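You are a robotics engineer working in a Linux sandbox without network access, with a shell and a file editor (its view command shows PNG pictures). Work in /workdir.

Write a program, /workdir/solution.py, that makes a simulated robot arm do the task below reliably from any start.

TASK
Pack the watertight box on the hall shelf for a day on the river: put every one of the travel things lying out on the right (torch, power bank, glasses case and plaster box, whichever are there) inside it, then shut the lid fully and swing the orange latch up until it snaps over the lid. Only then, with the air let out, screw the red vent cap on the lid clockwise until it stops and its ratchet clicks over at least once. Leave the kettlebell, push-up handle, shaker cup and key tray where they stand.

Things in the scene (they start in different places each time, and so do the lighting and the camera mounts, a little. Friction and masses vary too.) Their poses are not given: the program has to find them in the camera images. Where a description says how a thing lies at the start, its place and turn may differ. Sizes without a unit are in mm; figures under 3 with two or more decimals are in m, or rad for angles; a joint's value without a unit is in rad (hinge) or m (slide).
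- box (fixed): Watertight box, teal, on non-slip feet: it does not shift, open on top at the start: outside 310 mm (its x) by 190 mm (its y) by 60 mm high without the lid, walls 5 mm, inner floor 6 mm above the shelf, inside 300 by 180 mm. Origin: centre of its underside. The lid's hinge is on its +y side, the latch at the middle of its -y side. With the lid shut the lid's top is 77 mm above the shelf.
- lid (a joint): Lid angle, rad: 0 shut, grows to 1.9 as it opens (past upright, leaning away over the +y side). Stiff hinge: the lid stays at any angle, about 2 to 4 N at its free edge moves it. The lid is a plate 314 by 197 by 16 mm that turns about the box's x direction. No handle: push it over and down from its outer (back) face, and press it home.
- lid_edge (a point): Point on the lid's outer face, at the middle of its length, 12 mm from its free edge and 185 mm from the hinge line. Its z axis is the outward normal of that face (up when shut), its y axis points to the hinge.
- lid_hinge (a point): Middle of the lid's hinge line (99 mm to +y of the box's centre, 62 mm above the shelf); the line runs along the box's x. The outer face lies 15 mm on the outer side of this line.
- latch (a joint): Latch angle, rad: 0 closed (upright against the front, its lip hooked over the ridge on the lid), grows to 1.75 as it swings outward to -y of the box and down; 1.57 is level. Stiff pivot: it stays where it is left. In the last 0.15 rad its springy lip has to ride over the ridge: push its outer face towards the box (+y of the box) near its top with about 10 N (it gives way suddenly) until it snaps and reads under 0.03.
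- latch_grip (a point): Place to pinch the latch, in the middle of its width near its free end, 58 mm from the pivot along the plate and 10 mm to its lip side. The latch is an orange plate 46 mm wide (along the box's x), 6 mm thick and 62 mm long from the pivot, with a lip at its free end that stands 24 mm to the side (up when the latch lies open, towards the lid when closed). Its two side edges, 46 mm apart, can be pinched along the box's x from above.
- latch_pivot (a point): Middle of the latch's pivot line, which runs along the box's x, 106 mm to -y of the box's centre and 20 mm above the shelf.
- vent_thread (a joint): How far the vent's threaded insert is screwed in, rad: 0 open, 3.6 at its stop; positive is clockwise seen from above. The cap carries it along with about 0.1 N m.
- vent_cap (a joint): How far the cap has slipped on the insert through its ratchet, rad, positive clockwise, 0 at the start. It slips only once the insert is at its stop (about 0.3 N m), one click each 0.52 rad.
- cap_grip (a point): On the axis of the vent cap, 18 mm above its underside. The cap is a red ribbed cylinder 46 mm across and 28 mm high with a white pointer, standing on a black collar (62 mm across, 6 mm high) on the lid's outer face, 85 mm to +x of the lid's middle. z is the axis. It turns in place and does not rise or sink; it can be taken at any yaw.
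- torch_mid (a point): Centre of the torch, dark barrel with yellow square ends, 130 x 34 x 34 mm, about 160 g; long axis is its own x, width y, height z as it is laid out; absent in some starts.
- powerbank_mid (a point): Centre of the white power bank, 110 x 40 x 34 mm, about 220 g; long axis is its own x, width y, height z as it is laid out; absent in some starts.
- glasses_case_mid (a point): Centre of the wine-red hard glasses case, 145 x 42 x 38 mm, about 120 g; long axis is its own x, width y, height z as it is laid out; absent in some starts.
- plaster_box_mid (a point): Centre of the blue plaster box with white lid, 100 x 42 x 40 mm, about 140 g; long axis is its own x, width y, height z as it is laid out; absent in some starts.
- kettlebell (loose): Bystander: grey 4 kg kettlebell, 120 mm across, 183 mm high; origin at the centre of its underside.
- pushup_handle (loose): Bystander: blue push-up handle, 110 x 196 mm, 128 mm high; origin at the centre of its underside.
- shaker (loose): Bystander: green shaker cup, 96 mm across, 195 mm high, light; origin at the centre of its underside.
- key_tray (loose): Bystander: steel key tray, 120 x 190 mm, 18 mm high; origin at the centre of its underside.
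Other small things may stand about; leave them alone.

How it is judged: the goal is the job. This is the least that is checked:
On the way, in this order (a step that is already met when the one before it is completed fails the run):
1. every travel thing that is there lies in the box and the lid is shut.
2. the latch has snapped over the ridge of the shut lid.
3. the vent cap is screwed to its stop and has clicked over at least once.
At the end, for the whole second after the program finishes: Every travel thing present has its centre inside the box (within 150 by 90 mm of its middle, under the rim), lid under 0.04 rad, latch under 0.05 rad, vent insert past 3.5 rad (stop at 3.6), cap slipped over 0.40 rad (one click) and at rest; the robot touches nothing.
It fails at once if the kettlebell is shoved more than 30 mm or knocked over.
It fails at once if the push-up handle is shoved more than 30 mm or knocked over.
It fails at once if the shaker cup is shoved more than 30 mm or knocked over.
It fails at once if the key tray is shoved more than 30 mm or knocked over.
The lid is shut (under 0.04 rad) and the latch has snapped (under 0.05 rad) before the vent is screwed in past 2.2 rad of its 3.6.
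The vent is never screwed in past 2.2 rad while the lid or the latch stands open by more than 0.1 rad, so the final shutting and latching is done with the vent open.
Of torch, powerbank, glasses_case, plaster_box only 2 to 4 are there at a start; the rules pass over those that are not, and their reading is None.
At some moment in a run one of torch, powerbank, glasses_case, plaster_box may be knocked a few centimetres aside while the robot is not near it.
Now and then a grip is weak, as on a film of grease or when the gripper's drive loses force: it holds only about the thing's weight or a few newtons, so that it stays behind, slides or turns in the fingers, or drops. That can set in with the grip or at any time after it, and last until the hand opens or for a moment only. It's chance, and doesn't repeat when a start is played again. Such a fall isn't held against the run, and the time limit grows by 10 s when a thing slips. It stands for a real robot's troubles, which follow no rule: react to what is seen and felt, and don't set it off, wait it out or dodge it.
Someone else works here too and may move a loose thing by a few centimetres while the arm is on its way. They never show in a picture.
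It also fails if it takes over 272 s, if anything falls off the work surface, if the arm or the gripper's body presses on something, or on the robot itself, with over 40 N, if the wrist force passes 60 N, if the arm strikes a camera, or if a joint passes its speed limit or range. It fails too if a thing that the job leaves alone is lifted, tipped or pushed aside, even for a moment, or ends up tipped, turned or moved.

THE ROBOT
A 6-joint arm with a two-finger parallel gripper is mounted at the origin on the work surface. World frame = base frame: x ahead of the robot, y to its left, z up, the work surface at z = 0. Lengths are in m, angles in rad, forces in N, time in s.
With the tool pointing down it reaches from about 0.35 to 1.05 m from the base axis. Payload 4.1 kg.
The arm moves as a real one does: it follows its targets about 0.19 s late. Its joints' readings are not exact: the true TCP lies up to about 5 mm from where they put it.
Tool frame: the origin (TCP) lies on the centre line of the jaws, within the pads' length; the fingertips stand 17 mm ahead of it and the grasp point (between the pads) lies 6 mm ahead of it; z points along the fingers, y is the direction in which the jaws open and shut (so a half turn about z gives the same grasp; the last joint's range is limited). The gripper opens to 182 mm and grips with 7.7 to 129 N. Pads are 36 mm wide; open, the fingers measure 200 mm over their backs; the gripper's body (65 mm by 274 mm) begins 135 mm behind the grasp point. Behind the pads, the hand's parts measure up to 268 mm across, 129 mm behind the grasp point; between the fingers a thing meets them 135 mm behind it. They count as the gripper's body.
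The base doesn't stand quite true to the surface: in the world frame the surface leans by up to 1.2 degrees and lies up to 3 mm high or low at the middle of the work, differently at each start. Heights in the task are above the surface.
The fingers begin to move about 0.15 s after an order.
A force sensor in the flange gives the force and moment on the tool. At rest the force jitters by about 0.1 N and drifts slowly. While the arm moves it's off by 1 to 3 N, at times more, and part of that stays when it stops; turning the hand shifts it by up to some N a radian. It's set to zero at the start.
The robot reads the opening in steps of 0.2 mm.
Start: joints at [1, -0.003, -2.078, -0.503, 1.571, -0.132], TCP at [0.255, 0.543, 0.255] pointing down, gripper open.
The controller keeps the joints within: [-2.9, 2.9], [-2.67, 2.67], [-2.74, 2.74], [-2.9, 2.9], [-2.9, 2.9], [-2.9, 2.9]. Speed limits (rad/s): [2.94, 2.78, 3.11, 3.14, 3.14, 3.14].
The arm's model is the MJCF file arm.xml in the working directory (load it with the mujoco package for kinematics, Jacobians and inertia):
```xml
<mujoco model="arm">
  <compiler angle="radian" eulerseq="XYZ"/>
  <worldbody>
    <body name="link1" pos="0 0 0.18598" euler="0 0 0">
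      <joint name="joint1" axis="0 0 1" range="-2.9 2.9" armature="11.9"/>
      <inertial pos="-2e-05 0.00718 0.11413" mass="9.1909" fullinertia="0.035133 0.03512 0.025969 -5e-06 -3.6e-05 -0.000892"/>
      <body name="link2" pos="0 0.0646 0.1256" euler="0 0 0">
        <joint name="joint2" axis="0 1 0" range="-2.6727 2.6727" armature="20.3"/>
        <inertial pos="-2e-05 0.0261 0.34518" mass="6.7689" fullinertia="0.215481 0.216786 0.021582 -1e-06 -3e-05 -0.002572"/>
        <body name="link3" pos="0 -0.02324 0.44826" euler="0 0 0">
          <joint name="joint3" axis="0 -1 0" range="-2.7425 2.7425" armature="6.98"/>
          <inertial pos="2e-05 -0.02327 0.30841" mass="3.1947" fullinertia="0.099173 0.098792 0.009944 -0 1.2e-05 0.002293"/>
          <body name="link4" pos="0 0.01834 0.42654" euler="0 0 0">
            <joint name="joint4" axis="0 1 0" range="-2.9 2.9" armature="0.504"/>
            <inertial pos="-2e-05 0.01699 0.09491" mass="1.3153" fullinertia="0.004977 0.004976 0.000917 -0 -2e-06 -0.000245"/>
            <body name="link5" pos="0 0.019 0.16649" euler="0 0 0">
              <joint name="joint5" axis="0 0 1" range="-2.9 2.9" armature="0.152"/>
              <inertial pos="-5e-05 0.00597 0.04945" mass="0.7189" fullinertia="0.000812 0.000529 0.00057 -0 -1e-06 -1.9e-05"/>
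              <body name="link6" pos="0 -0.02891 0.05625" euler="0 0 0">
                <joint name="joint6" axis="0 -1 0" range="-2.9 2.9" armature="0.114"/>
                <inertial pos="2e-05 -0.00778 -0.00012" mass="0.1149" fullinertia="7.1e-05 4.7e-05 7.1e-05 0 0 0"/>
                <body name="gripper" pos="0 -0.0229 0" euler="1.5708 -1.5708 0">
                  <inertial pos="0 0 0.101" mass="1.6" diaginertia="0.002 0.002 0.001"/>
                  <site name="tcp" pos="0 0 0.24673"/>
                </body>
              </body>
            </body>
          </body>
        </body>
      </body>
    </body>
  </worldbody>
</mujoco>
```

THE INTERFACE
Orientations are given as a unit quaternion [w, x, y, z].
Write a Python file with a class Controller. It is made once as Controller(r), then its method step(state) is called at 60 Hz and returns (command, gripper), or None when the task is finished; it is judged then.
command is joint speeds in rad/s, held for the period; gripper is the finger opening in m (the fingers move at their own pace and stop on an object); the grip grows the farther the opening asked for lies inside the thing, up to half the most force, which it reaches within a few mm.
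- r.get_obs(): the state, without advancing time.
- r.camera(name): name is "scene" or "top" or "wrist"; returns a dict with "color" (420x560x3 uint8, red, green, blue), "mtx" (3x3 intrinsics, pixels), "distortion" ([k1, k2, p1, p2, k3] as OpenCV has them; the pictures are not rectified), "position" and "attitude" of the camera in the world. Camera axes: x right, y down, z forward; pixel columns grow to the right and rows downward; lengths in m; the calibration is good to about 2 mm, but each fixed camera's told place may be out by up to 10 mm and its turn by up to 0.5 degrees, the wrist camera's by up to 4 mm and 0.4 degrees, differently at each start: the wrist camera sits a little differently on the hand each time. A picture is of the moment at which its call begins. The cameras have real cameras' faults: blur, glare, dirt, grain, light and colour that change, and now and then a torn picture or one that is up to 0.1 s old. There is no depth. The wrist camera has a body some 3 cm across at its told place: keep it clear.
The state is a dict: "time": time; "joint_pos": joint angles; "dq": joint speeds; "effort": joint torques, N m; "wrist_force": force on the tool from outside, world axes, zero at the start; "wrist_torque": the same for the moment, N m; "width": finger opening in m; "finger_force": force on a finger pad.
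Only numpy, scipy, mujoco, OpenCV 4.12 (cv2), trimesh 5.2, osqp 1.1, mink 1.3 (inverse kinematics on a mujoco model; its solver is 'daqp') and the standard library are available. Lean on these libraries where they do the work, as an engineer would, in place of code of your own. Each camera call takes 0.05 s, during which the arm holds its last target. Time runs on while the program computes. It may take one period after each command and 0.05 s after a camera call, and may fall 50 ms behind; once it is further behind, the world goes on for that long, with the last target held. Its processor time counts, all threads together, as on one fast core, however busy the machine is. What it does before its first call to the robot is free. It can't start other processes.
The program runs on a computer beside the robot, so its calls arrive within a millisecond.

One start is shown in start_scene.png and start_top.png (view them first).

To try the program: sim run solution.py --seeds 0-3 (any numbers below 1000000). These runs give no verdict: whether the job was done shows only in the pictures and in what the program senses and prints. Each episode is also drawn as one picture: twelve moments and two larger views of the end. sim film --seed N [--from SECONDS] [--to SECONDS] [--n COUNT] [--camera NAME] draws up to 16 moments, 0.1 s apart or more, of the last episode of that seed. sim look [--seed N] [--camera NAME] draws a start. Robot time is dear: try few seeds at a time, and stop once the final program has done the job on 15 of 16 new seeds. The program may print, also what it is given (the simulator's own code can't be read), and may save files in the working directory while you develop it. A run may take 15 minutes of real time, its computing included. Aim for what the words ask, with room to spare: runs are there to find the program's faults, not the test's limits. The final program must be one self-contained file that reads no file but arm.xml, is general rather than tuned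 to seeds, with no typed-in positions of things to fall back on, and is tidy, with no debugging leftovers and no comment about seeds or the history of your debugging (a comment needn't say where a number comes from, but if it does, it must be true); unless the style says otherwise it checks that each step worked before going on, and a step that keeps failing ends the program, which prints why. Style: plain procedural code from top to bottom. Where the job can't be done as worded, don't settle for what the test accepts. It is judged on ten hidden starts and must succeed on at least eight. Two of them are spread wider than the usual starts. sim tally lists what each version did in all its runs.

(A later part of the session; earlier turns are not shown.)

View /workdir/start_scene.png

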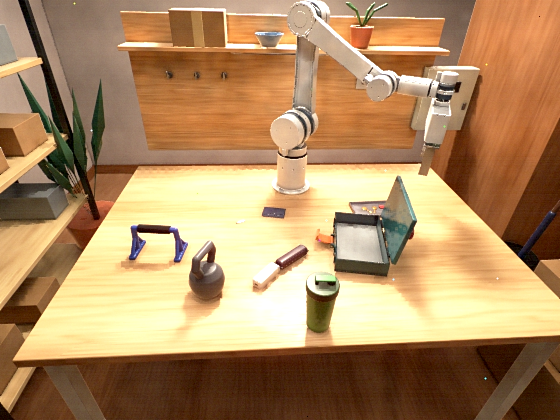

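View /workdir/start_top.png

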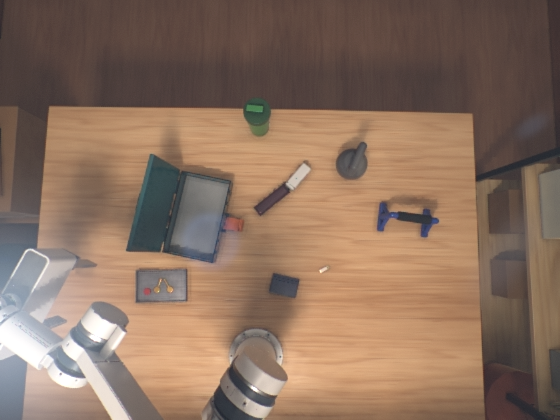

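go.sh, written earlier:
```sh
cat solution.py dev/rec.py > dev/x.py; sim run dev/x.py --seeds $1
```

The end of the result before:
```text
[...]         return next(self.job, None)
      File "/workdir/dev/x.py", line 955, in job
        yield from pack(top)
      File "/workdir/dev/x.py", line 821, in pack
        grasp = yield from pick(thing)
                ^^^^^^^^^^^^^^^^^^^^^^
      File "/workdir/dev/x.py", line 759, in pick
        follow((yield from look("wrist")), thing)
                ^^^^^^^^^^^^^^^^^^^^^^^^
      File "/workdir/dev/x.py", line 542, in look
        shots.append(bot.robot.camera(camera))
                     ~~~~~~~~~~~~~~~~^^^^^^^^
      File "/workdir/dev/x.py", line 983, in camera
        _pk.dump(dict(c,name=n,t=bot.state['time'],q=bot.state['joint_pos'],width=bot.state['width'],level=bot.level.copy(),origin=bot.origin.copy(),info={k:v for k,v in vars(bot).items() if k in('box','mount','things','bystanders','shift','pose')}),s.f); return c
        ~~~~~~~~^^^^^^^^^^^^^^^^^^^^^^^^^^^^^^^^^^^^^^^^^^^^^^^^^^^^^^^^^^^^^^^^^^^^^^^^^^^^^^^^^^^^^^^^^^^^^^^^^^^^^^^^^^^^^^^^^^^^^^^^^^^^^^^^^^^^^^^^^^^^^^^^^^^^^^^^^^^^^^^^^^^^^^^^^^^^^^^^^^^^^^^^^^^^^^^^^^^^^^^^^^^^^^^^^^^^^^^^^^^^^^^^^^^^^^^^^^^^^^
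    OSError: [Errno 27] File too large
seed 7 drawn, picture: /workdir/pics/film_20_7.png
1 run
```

```bash
cd /workdir; ls -la dev/w; python - <<'E'
import sys; sys.path.insert(0,'dev')
from lg import *
P,L=read(); P=P[::3]
print([(p['name'],round(p['t'],1)) for p in P])
im=[p['color'][:300,:,::-1] for p in P[7:16]]
cv2.imwrite('m0.png',np.vstack([np.hstack(im[i:i+3]) for i in (0,3,6)]))
plot(L,78,108)
E
```

View /workdir/m0.png

View /workdir/m.png

```text
total 83356
drwxr-xr-x 2 agent agent     4096 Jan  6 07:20 .
drwxr-xr-x 5 agent agent     4096 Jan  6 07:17 ..
-rw-r--r-- 1 agent agent 67108864 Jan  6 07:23 35385391.pkl
-rw-r--r-- 1 agent agent 18237840 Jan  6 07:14 38050038.pkl
[('top', 0.0), ('scene', 0.2), ('wrist', 3.2), ('wrist', 7.1), ('wrist', 19.5), ('wrist', 21.0), ('wrist', 22.5), ('wrist', 26.6), ('wrist', 28.7), ('wrist', 52.8), ('wrist', 54.7), ('wrist', 57.0), ('wrist', 78.7), ('wrist', 80.8), ('wrist', 82.9), ('wrist', 106.1), ('top', 108.6), ('wrist', 111.4), ('wrist', 112.8), ('wrist', 114.3), ('wrist', 117.6), ('wrist', 120.7), ('wrist', 124.5), ('wrist', 128.7), ('top', 131.8), ('wrist', 134.5), ('wrist', 136.0), ('wrist', 137.5), ('wrist', 140.8), ('wrist', 143.9)]
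```

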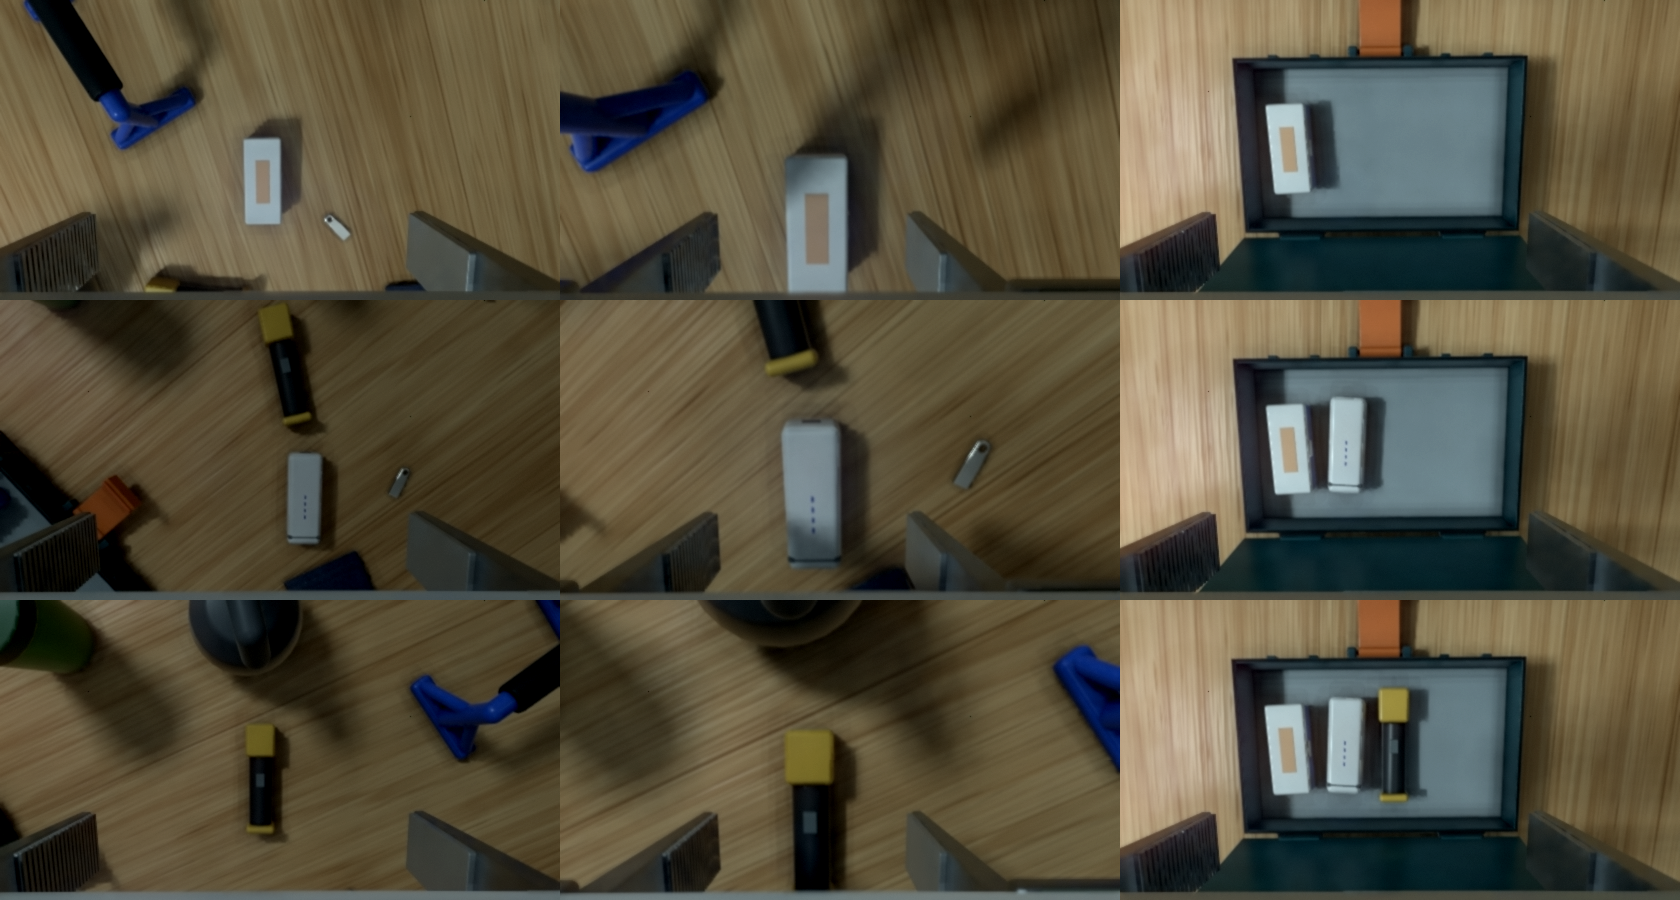

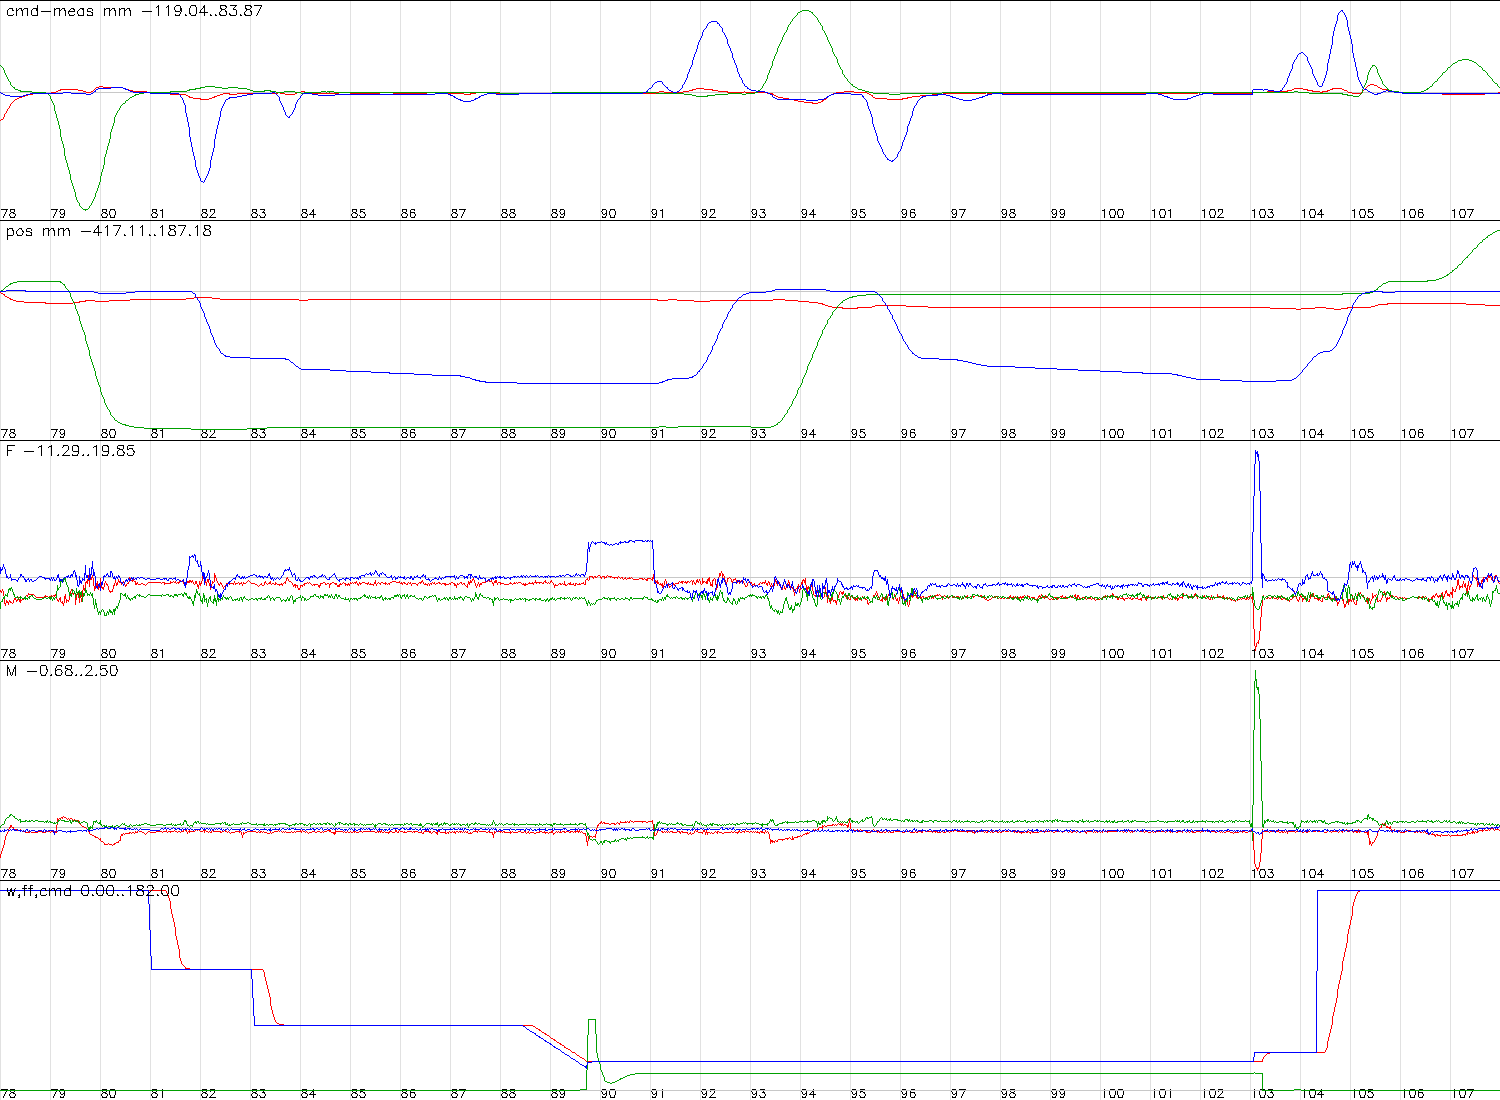

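```bash
cd /workdir; python - <<'E'
s=open('solution.py').read()
def rep(a,b,n=1):
    global s
    assert s.count(a)>=1,a
    s=s.replace(a,b)
def cut(a,b,new):
    global s
    i=s.index(a); j=s.index(b,i); s=s[:i]+new+s[j:]
rep('''         "plaster box": (.1, .042, .04), "power bank": (.11, .04, .034)}
''','''         "plaster box": (.1, .042, .04), "power bank": (.11, .04, .034)}
TRAVEL_THINGS = list(SIZES)
SIZES["upturned plaster box"] = SIZES["plaster box"]
''')
rep('''UP = np''','''SURE = .62          # quality of a match from which a thing counts as seen
UP = np''')
rep('''def make_model(sides, patches, period, fill=.22):
    """A look repeats after a turn by `period`; the first patch's colour covers at least `fill` of its middle."""''',
'''def make_model(sides, patches, period, fill=.22, handicap=0.):
    """How a thing looks. It repeats after a turn by `period`, and the first patch's colour covers at least `fill`
    of its middle. `handicap` is taken off the score of a look that other things match easily."""''')
rep('''period=period, fill=fill, size=''','''period=period, fill=fill, handicap=handicap,
                           size=''')
rep('''(0,), .04)], np.pi),''','''(0,), .04)], np.pi, handicap=.27),
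    "upturned plaster box": make_model(
        rectangle(-.05, .05, -.019, .019, .04, .004, (-1, 1.5, -1)),
        [patch("blue", (-.036, -.012, .012, .036), (-.008, .008), .04)], np.pi),''')
rep('''(-.005, .005), .034)], np.pi),''','''(-.005, .005), .034)], np.pi, handicap=.27),''')
rep('''about 1 for a clear match, under 0.5 for a chance one."""
    return -1. if pose is None else max(score([view], MODELS[name], [pose])[0] for view in views)''','''near 1 for a clear match, under 0.5 for a chance one."""
    if pose is None:
        return -1.
    return max(score([view], MODELS[name], [pose])[0] for view in views) - MODELS[name].handicap''')
rep('''        edge = make_model([side((.157, y), (-.157, y), z, z, TEALER, 12)], [patch("teal", (0,), (y - .008,), z)], 0)
        return score(views, edge, [bot.box])[0]
    return max(np.arange(1.3, 1.92, .015), key=match)''','''        edge = make_model([side((.157, y), (-.157, y), z, z, TEALER, 12)], [patch("teal", (0,), (y,), z)], 0)
        return sum(outline_match(view, edge, np.float32([bot.box]), .003)[0][0] for view in views)
    return max(np.arange(1.45, 1.92, .015), key=match)''')
rep('''    views = []
    for sign in (1, -1):
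        yield from travel(on_box(0, -.02 - .03 * sign, .33, sign * np.pi / 2))
        views.append((yield from look("wrist")))
''','''    views = []
    for x, y, yaw in ((0, -.05, np.pi / 2), (-.03, .05, 0), (0, .01, -np.pi / 2)):
        yield from travel(on_box(x, y, .33, yaw))
        views.append((yield from look("wrist")))
    lid_view = views.pop(1)
''')
rep('''lid_angle([top, views[0]])''','''lid_angle([top, relevel(lid_view)])''')
rep('''    print(bot.mount, bot.top_shift, normal, bot.origin, fits)
''','''    print('#', bot.mount.round(4), bot.top_shift.round(4), normal.round(4), [f[3].round(3) for f in fits])
''')
rep('''    length = np.linalg.norm(change[:3])
    seconds = max(length / speed, np.abs(change[3:]).max() / 1.1) + .35''','''    length = np.linalg.norm(change[:3]) + 1e-9
    seconds = max(length / speed, np.abs(change[3:]).max() / 1.1)
    seconds += min(.35, 2 * np.sqrt(seconds))''')
rep('''        bot.opening = max(bot.opening, bot.state["width"] - .002, 0)
''','''        bot.opening = max(bot.opening, bot.state["width"] - .002, 0)
        if bot.state["finger_force"] > .3:
            bot.last_held = np.r_[tcp(), pose[3:]]
''')
rep("view.tool = turn @ np.eye(3)","view.tool = turn")
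cut('def is_inside','# ------------------------------------------------------------------ packing','''def is_inside(pose):
    x, y, _ = in_box_frame(pose)
    return abs(x) < .155 and abs(y) < .095


def is_perched(thing):
    """Whether its outline crosses a wall of the box or another thing, so that it must lie on top of that."""
    flat = np.r_[thing.pose[:2], FLOOR, thing.pose[3]]
    others = [other for other in bot.things if other is not thing and not thing.laid]
    points = np.vstack([placed(bot.box, box_shape()[0]), *parts_of(others)])
    return thing_room(np.c_[points, 0 * points[:, 0]], thing.name, flat[None])[0] < -.006


def is_packed(thing):
    return is_inside(thing.pose) and not is_perched(thing)


def box_parts():
    return [placed(bot.box, part) for part in box_shape()]


def find_bystanders(views):
    views = [without(view, box_parts()) for view in views]
    for name in ("shaker", "push-up handle", "kettlebell"):
        pose = search(views, name, bot.box * (1, 1, 0, 0) - (0, .4, 0, 0), .55, .009)
        print('#', name, None if pose is None else pose.round(3), [round(float(quality([v], name, pose)),2) for v in views])
        if quality(views, name, pose) > .35:
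            bot.bystanders.append(SimpleNamespace(name=name, pose=pose, laid=False))
            views = [without(view, parts_of(bot.bystanders[-1:])) for view in views]


def survey(top):
    """Look over the shelf to the right of the box and note whatever may be a travel thing."""
    views, bot.opening = [top], WIDE_OPEN
    for reach in (.72, .55, .38):
        yield from travel(np.array([reach, min(bot.box[1] - .36, -.25), .4, 0, 0, 0]))
        views.append((yield from look("wrist")))
    if not bot.bystanders:
        find_bystanders(views)
    bot.things = [thing for thing in bot.things if is_packed(thing)]
    views = [without(view, box_parts() + parts_of(bot.bystanders)) for view in views]
    for name in TRAVEL_THINGS + ["upturned plaster box"] * ("plaster box" in bot.missing):
        pose = search(views, name, np.array([.6, bot.box[1] - .45, 0]), (.42, .45))
        sure = quality(views, name, pose)
        print('#', name, None if pose is None else pose.round(3), [round(float(quality([v], name, pose)),2) for v in views])
        if sure > SURE - .07 and not any(name == other.name and np.linalg.norm(pose[:2] - other.pose[:2]) < .03
                                         for other in bot.refuted):
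            bot.things.append(SimpleNamespace(name=name, pose=pose, sure=sure, laid=False))
            views = [without(view, parts_of(bot.things[-1:])) for view in views]
    say("lying out: " + (", ".join(thing.name for thing in bot.things if not is_packed(thing)) or "nothing"))


def follow(view, thing, span=.09):
    """Move a thing to where the view shows it, if that is clearly elsewhere. Returns the quality of the match."""
    sure = quality([view], thing.name, refine([view], thing.name, thing.pose, .002))
    if sure > SURE + .1:
        return sure
    view = without(view, box_parts()[1:2] + parts_of(other for other in bot.bystanders if other is not thing))
    names = [thing.name] + ["upturned plaster box"] * (thing.name == "plaster box" and thing.name in bot.missing)
    taken = [other.pose[:2] for other in bot.things if other is not thing and other.sure > SURE]
    clear = without(view, [placed((*xy, 0, 0), lattice((-.015, .015), (-.015, .015), (.036,))) for xy in taken])
    for name in names:
        pose = search([clear], name, thing.pose, span, .005)
        match = quality([view], name, pose)
        print('#  follow', name, round(sure,2), round(match,2), None if pose is None else ((pose - thing.pose)*1000).round(0))
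        if match > max(sure + .12, SURE - .1) and all(np.linalg.norm(pose[:2] - xy) > .02 for xy in taken):
            thing.name, thing.pose, thing.laid, sure = name, pose, False, match
    return sure


def litter(view, thing):
    """Obstacle points around a thing for whatever else the view shows lying on the shelf."""
    view = without(view, box_parts() + parts_of(bot.things + bot.bystanders)
                   + [placed(thing.pose, 1.25 * SHAPES[thing.name][0])])
    grid = lattice(*[np.arange(-.1, .1, .003)] * 2, [.008]).reshape(67, 67, 3) + thing.pose[:3]
    colour, seen = sample(view, grid)
    odd = np.uint8(seen & (colour[..., 1] > np.where(colour[..., 0] > -.5, .3, .75)))
    points = grid[cv2.morphologyEx(odd, cv2.MORPH_OPEN, np.ones((3, 3))) > 0]
    return np.c_[points, 0 * points[:, 0]]


def check_box():
    """Look into the box. A thing that was not felt to lie down there and is not seen either goes missing."""
    yield from move(at_height(max(bot.pose[2], .12)), .25)
    bot.opening = WIDE_OPEN
    yield from travel(on_box(0, .04, TRAVEL, -np.pi / 2))
    view = yield from look("wrist")
    for thing in [thing for thing in bot.things if is_inside(thing.pose)]:
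        thing.sure = follow(view, thing, .16)
        print('#  in box', thing.name, round(thing.sure,2), in_box_frame(thing.pose).round(3), thing.laid, is_packed(thing))
        if thing.sure < SURE - .1 and not thing.laid:
            bot.things.remove(thing)
        elif is_packed(thing):
            bot.missing.discard(thing.name.removeprefix("upturned "))


''')
cut('def plan_grasp','def carry_height','''def plan_grasp(thing, clutter=np.empty((0, 4))):
    """The roomiest plain grasp from which the thing can also be laid in the box, or None."""
    points, (length, width, _) = obstacles(thing), SIZES[thing.name]
    offsets = (0, -.015, -.03) if thing.name == "torch" else (0, -.015, .015, -.03, .03)
    across = BARREL if thing.name == "torch" else width
    holds = [(offset, yaw, across) for offset in offsets for yaw in (0, np.pi)]
    holds += [(0, yaw, length) for yaw in (-np.pi / 2, np.pi / 2)]
    grasps = [SimpleNamespace(offset=offset, yaw=yaw, width=span, pitch=pitch)
              for (offset, yaw, span), pitch in product(holds, (0, -.2, .2, -.4, .4))]
    for base in (.025, .044, RIM) if is_perched(thing) else (FLOOR * is_inside(thing.pose),):
        thing.pose[2] = base
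        hands = np.array([hand_for(thing.pose, grasp) for grasp in grasps])
        options = []
        for grasp, hand, room in zip(grasps, hands, body_room(points, hands)):
            for gap in (.016, .011, .006) if room > .004 else ():
                opening = grasp.width + 2 * gap
                fingers = finger_room(points, hand[None], opening)[0]
                cost = (8 * abs(grasp.offset) + abs(grasp.pitch) + 2 * (grasp.width == length) + 40 * (.016 - gap)
                        + 100 * max(.01 - fingers, 0) + 60 * max(.022 - room, 0) + .04 * abs(hand[3] - bot.pose[3])
                        + 100 * np.clip(.004 - finger_room(clutter, hand[None], opening)[0], 0, .006))
                if fingers > 0:
                    options.append(SimpleNamespace(**vars(grasp), opening=opening, cost=cost, room=(round(fingers,4),round(room,4))))
        for grasp in sorted(options, key=lambda option: option.cost)[:8]:
            if arm_fits(points, hand_for(thing.pose, grasp)) and plan_place(thing, grasp, points) is not None:
                return grasp
    return None


def inspect(thing, span):
    """Look at a thing from above and update its pose and its neighbours'. Returns the view, or None if it is not there."""
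    bot.opening = WIDE_OPEN
    yaw = bearing(thing.pose) + wrap(thing.pose[3] - bearing(thing.pose), np.pi)
    hover = np.r_[thing.pose[:2], TRAVEL, yaw, 0, 0]
    hover[:2] *= max(1, .36 / np.linalg.norm(hover[:2]))
    yield from travel(hover)
    view = yield from look("wrist")
    sure = follow(view, thing, span)
    print('#  inspect', thing.name, round(sure,2))
    if sure < (SURE - .15 if thing.sure > SURE + .1 else SURE):
        return None
    thing.pose, thing.sure = refine([view], thing.name, thing.pose, .002), max(sure, thing.sure)
    for other in bot.things + bot.bystanders:
        if other is not thing and outline_match(view, MODELS[other.name], np.float32([other.pose]), .003)[1][0] > .7:
            follow(view, other, .06)
    return view


def pick(thing):
    """Find the thing again from close by and grip it. Returns the grasp, or None."""
    view = yield from inspect(thing, .16 if thing.name in bot.missing else .09)
    if view is None:
        say(f"no {thing.name} there")
        bot.things.remove(thing)
        bot.refuted += [thing] * (thing.sure < SURE + .1)
        return None
    bot.missing.add(thing.name.removeprefix("upturned "))
    if is_packed(thing) and not thing.in_the_way:
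        return None

    grasp = plan_grasp(thing, litter(view, thing))
    print('# ', grasp)
    if grasp is None:
        say(f"no room to grip the {thing.name}")
        return None
    hand, before = hand_for(thing.pose, grasp), thing.pose
    above = at_height(hand[2] + .085, hand)
    bot.opening = max(grasp.opening, .11 * (finger_room(obstacles(thing), above[None], .11)[0] > .01))
    yield from travel(above)
    follow((yield from look("wrist")), thing, .06)
    if np.linalg.norm(thing.pose[:2] - before[:2]) > .012:
        say(f"the {thing.name} has been moved")
        return None
    thing.pose, bot.opening = before, grasp.opening
    yield from move(at_height(hand[2] + .041, hand), .15, .3)
    if (yield from feel_down(hand[2] + .024)) is not None:
        say(f"a finger came down on something beside the {thing.name}")
        return None
    if (yield from move(at_height(hand[2] + .002, hand), .04, .1, limit=5)):
        yield from feel_down(hand[2])
    if (yield from grip(15, .04, grasp.width - .012)) and bot.state["width"] < grasp.width + .012:
        return grasp
    say(f"the fingers closed to {bot.state['width'] * 1000:.0f} mm, which is not the {thing.name}")
    yield from release(grasp.opening)
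    yield from move(above)
    return None


''')
cut('def stow','# ------------------------------------------------------------------ lid, latch','''def stow(thing, grasp):
    """Carry the gripped thing over and lay it in the box, or note where it slipped out of the fingers."""
    goal, least = plan_place(thing, grasp, obstacles(thing)), grasp.width - .012
    height = carry_height(thing, grasp, goal)
    thing.laid = False
    for pose, speed in ((at_height(bot.pose[2] + .015), .1), (at_height(height), .25), (at_height(height, goal), .25),
                        (at_height(goal[2] + .064, goal), .25)):
        yield from move(pose, speed, .15)
        if not holding(least):
            say(f"the {thing.name} slipped out of the fingers")
            thing.pose = np.r_[thing_for(bot.last_held[None], grasp)[0] * (1, 1, 0, 1)]
            thing.sure = SURE
            yield from release(grasp.opening)
            yield from move(at_height(height), .25)
            return
    yield from wait(.2)
    if ((yield from move(at_height(goal[2] + .043, goal), .03, .15, limit=4))
            and (yield from feel_down(goal[2] + .025)) is None
            and (yield from move(at_height(goal[2] + .003, goal), .03, .15, limit=4))):
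        touch = yield from feel_down(goal[2] - .005)
        thing.laid = touch is not None and holding(least)
    print('#  placed', round(tcp()[2] - goal[2],4), thing.laid, in_box_frame(goal).round(3), height)
    thing.pose = thing_for(goal[None], grasp)[0]
    yield from release(bot.state["width"] + .008)


def next_thing():
    """The thing that is easiest to pack; if there is no room for any, one that lies askew in the box."""
    for thing in bot.things:
        thing.in_the_way = False
    loose = [thing for thing in bot.things if not is_packed(thing)]
    plans = [(plan_grasp(thing), thing) for thing in loose]
    plans = [(grasp.cost, thing) for grasp, thing in plans if grasp]
    if plans:
        return min(plans, key=lambda plan: plan[0])[1]
    for thing in bot.things:
        askew = not thing.laid or abs(np.cos(thing.pose[3] - bot.box[3])) > .2
        if loose and is_packed(thing) and askew and plan_grasp(thing):
            thing.in_the_way = True
            return thing
    return loose[0] if loose else None


def pack(top):
    """Put things into the box until a fresh look over the shelf finds no more."""
    yield from survey(top)
    for _ in range(14):
        thing = next_thing()
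        if thing is None:
            yield from travel(on_box(0, .2, TRAVEL, 0))
            yield from survey((yield from look_from_top()))
            if all(map(is_packed, bot.things)):
                break
            continue
        grasp = yield from pick(thing)
        if grasp:
            yield from stow(thing, grasp)
        if thing in bot.things and is_inside(thing.pose):
            yield from check_box()
    else:
        raise Failure("things still lie out after many tries")
    if bot.missing:
        raise Failure(f"the {' and the '.join(bot.missing)} cannot be found again")
    if len(bot.things) < 2:
        raise Failure("fewer than two travel things were found")
    say("in the box: " + ", ".join(thing.name for thing in bot.things))


''')
rep("bot.things, bot.bystanders, bot.refuted, bot.present,","bot.things, bot.bystanders, bot.refuted, bot.missing,")
rep("print('  ","print('#  ")
rep("def placed(pose, points):",'''class Thing:
    """Something on the shelf. `sure` is the quality of its match, `laid` whether it was felt to lie down in the box."""

    def __init__(self, name, pose, sure):
        self.name, self.pose, self.sure, self.laid, self.in_the_way = name, pose, sure, False, False


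def placed(pose, points):''')
rep("SimpleNamespace(name=name, pose=pose, laid=False)","Thing(name, pose, quality(views, name, pose))")
rep("SimpleNamespace(name=name, pose=pose, sure=sure, laid=False)","Thing(name, pose, sure)")
i=s.index('class Thing'); j=s.index('def placed'); t=s[i:j]; s=s[:i]+s[j:]; s=s.replace('def say(',t+'def say(')
open('solution.py','w').write(s)
E
cat > dev/rec.py <<'E'

import pickle as _pk, traceback as _tb
_Base=Controller; _mv=make_view; _f=[]
def make_view(shots,hidden):
    c=shots[-1]
    if not _f:
        nm='dev/w/%08d.pkl'%abs(c['position'][0]*1e8); _f.append(open(nm,'wb',0)); print('#',nm)
    a,b,d=[s['color'] for s in shots]
    med=np.maximum(np.minimum(a,b),np.minimum(np.maximum(a,b),d))
    if _f[0].tell()<60e6: _pk.dump(dict(c,color=med,hidden=hidden,t=bot.state['time'],level=bot.level.copy(),origin=bot.origin.copy(),info={k:([vars(t).copy() for t in v] if k in('things','bystanders') else v) for k,v in vars(bot).items() if k in('box','mount','things','bystanders','top_shift','pose','lid','latch')}),_f[0])
    return _mv(shots,hidden)
class Controller:
    def __init__(s,r): s.c=_Base(r)
    def step(s,st):
        try: o=s.c.step(st)
        except Exception: print(_tb.format_exc()[-1200:]); o=None
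        if _f: _pk.dump(np.float32(np.r_[st['time'],bot.pose,tcp(),st['wrist_force'],st['wrist_torque'],st['width'],st['finger_force'],bot.opening,st['joint_pos']]),_f[0])
        return o
E
rm dev/w/*; sh go.sh 1
```

```text
seed 1: ran (196.22 s, 4.84 s of it while the program computed)
  peaks (forces smoothed over 0.04 s; joint_speed as a share of its limit): {'wrist_N': 34.03, 'joint_speed': 0.76}; upsets: ['glasses_case knocked at 43.7 s']
  printed:
    # dev/w/39195403.pkl
      17.9 s  box at [0.565  0.0695 0.     0.0972], lid open by 1.79 rad
    # [-0.0046  0.0042  0.    ] [ 0.002  -0.0015  0.    ] [0.0183 0.002  0.9998] [np.float64(0.096), np.float64(0.099)]
    # shaker [ 0.742 -0.094  0.     0.   ] [0.48, 0.14, -0.08, 0.0]
    # push-up handle [ 0.488 -0.563  0.     0.111] [0.71, 0.0, 0.38, 0.79]
    # kettlebell [ 0.686 -0.317  0.     0.   ] [0.54, 0.77, 0.78, 0.0]
    # torch [ 0.433 -0.206  0.     2.945] [-0.02, 0.0, 0.23, 0.29]
    # glasses case [ 0.412 -0.228  0.     0.411] [0.91, 0.0, 0.23, 0.6]
    # plaster box [ 0.6   -0.203  0.     2.628] [0.44, 0.15, 0.84, 0.26]
    # power bank [ 0.477 -0.409  0.    -0.045] [0.52, -0.27, 0.58, 0.9]
      24.3 s  lying out: glasses case, plaster box, power bank
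    #  inspect glasses case 0.75
    #  follow power bank 0.64 0.62 [ 1.000e+00 -0.000e+00  0.000e+00  3.009e+03]
    #  namespace(offset=0, yaw=0, width=0.042, pitch=0, opening=0.07400000000000001, cost=np.float64(0.0011034483076134195), room=(np.float64(0.05), np.float64(0.0931)))
    #  follow glasses case 0.55 0.57 [  9. -13.   0. 210.]
    #  placed 0.0486 False [0.104 0.    0.029] 0.115
    #  follow glasses case 0.59 0.76 [  16.   27.    0. -240.]
    #  in box glasses case 0.76 [0.123 0.026 0.006] False False
    #  inspect plaster box 0.89
    #  follow power bank 0.54 0.64 [ 10.   0.   0. 145.]
    #  follow shaker -0.12 0.06 [30. 34.  0.  0.]
    #  namespace(offset=0.03, yaw=3.141592653589793, width=0.042, pitch=0, opening=0.07400000000000001, cost=np.float64(0.24199999997019767), room=(np.float64(0.0361), np.float64(0.0255)))
    #  placed -0.0 True [0.052 0.03  0.029] 0.115
    #  follow glasses case 0.59 0.81 [-22. -21.   0. 262.]
    #  in box glasses case 0.81 [0.098 0.008 0.025] False True
    #  in box plaster box 0.88 [ 0.052 -0.     0.006] True True
    #  inspect power bank 0.89
    #  namespace(offset=-0.03, yaw=0, width=0.04, pitch=-0.2, opening=0.062, cost=np.float64(0.6472287354224124), room=(np.float64(0.0118), np.float64(0.0219)))
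    #  follow power bank 0.69 0.69 [2.000e+00 0.000e+00 0.000e+00 3.145e+03]
    #  placed -0.0006 True [-0.012  0.03   0.032] 0.115
    #  follow glasses case 0.71 0.81 [  17.   15.    0. -372.]
    #  in box glasses case 0.71 [0.098 0.008 0.025] False True
    #  in box plaster box 0.9 [ 0.052 -0.     0.006] True True
    #  in box power bank 0.85 [-0.012 -0.     0.006] True True
    # torch [ 0.516 -0.049  0.     6.218] [-0.1, 0.0, 0.19, 0.31]
    # glasses case [ 0.556 -0.071  0.     2.459] [-0.03, 0.07, 0.4, 0.25]
    # plaster box [ 0.526 -0.518  0.     0.414] [-0.16, -0.27, -0.19, -0.19]
    # power bank [ 0.547 -0.657  0.     2.158] [-0.45, -0.27, -0.2, -0.27]
     106.5 s  lying out: nothing
     106.5 s  in the box: glasses case, plaster box, power bank
     117.8 s  the lid is shut, its top at 77.3 mm
    #  latch 1.175
    #  lean (-1.5707963267948966, 0, 0.3) (0.6, np.float64(0.024296879887065637))
    #  latch 0.9
    #  lean (-1.5707963267948966, 0, 0.2) (0.4, np.float64(0.019961946646779954))
    #  latch 0.9500000000000001
    #  lean (-1.5707963267948966, 0, 0.2) (np.float64(0.4039524953047525), np.float64(0.017934125078254124))
    #  latch 1.0
    #  lean (-1.5707963267948966, 0, 0.2) (np.float64(0.523879300795176), np.float64(0.015935344986747067))
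    #  latch 1.05
    #  lean (-1.5707963267948966, 0, 0.3) (0.6, np.float64(0.029036522765504866))
    #  latch 1.125
     194.0 s  giving up: the latch will not close, it stands at 1.12 rad
seed 1 drawn, picture: /workdir/pics/film_21_1.png
1 run
```

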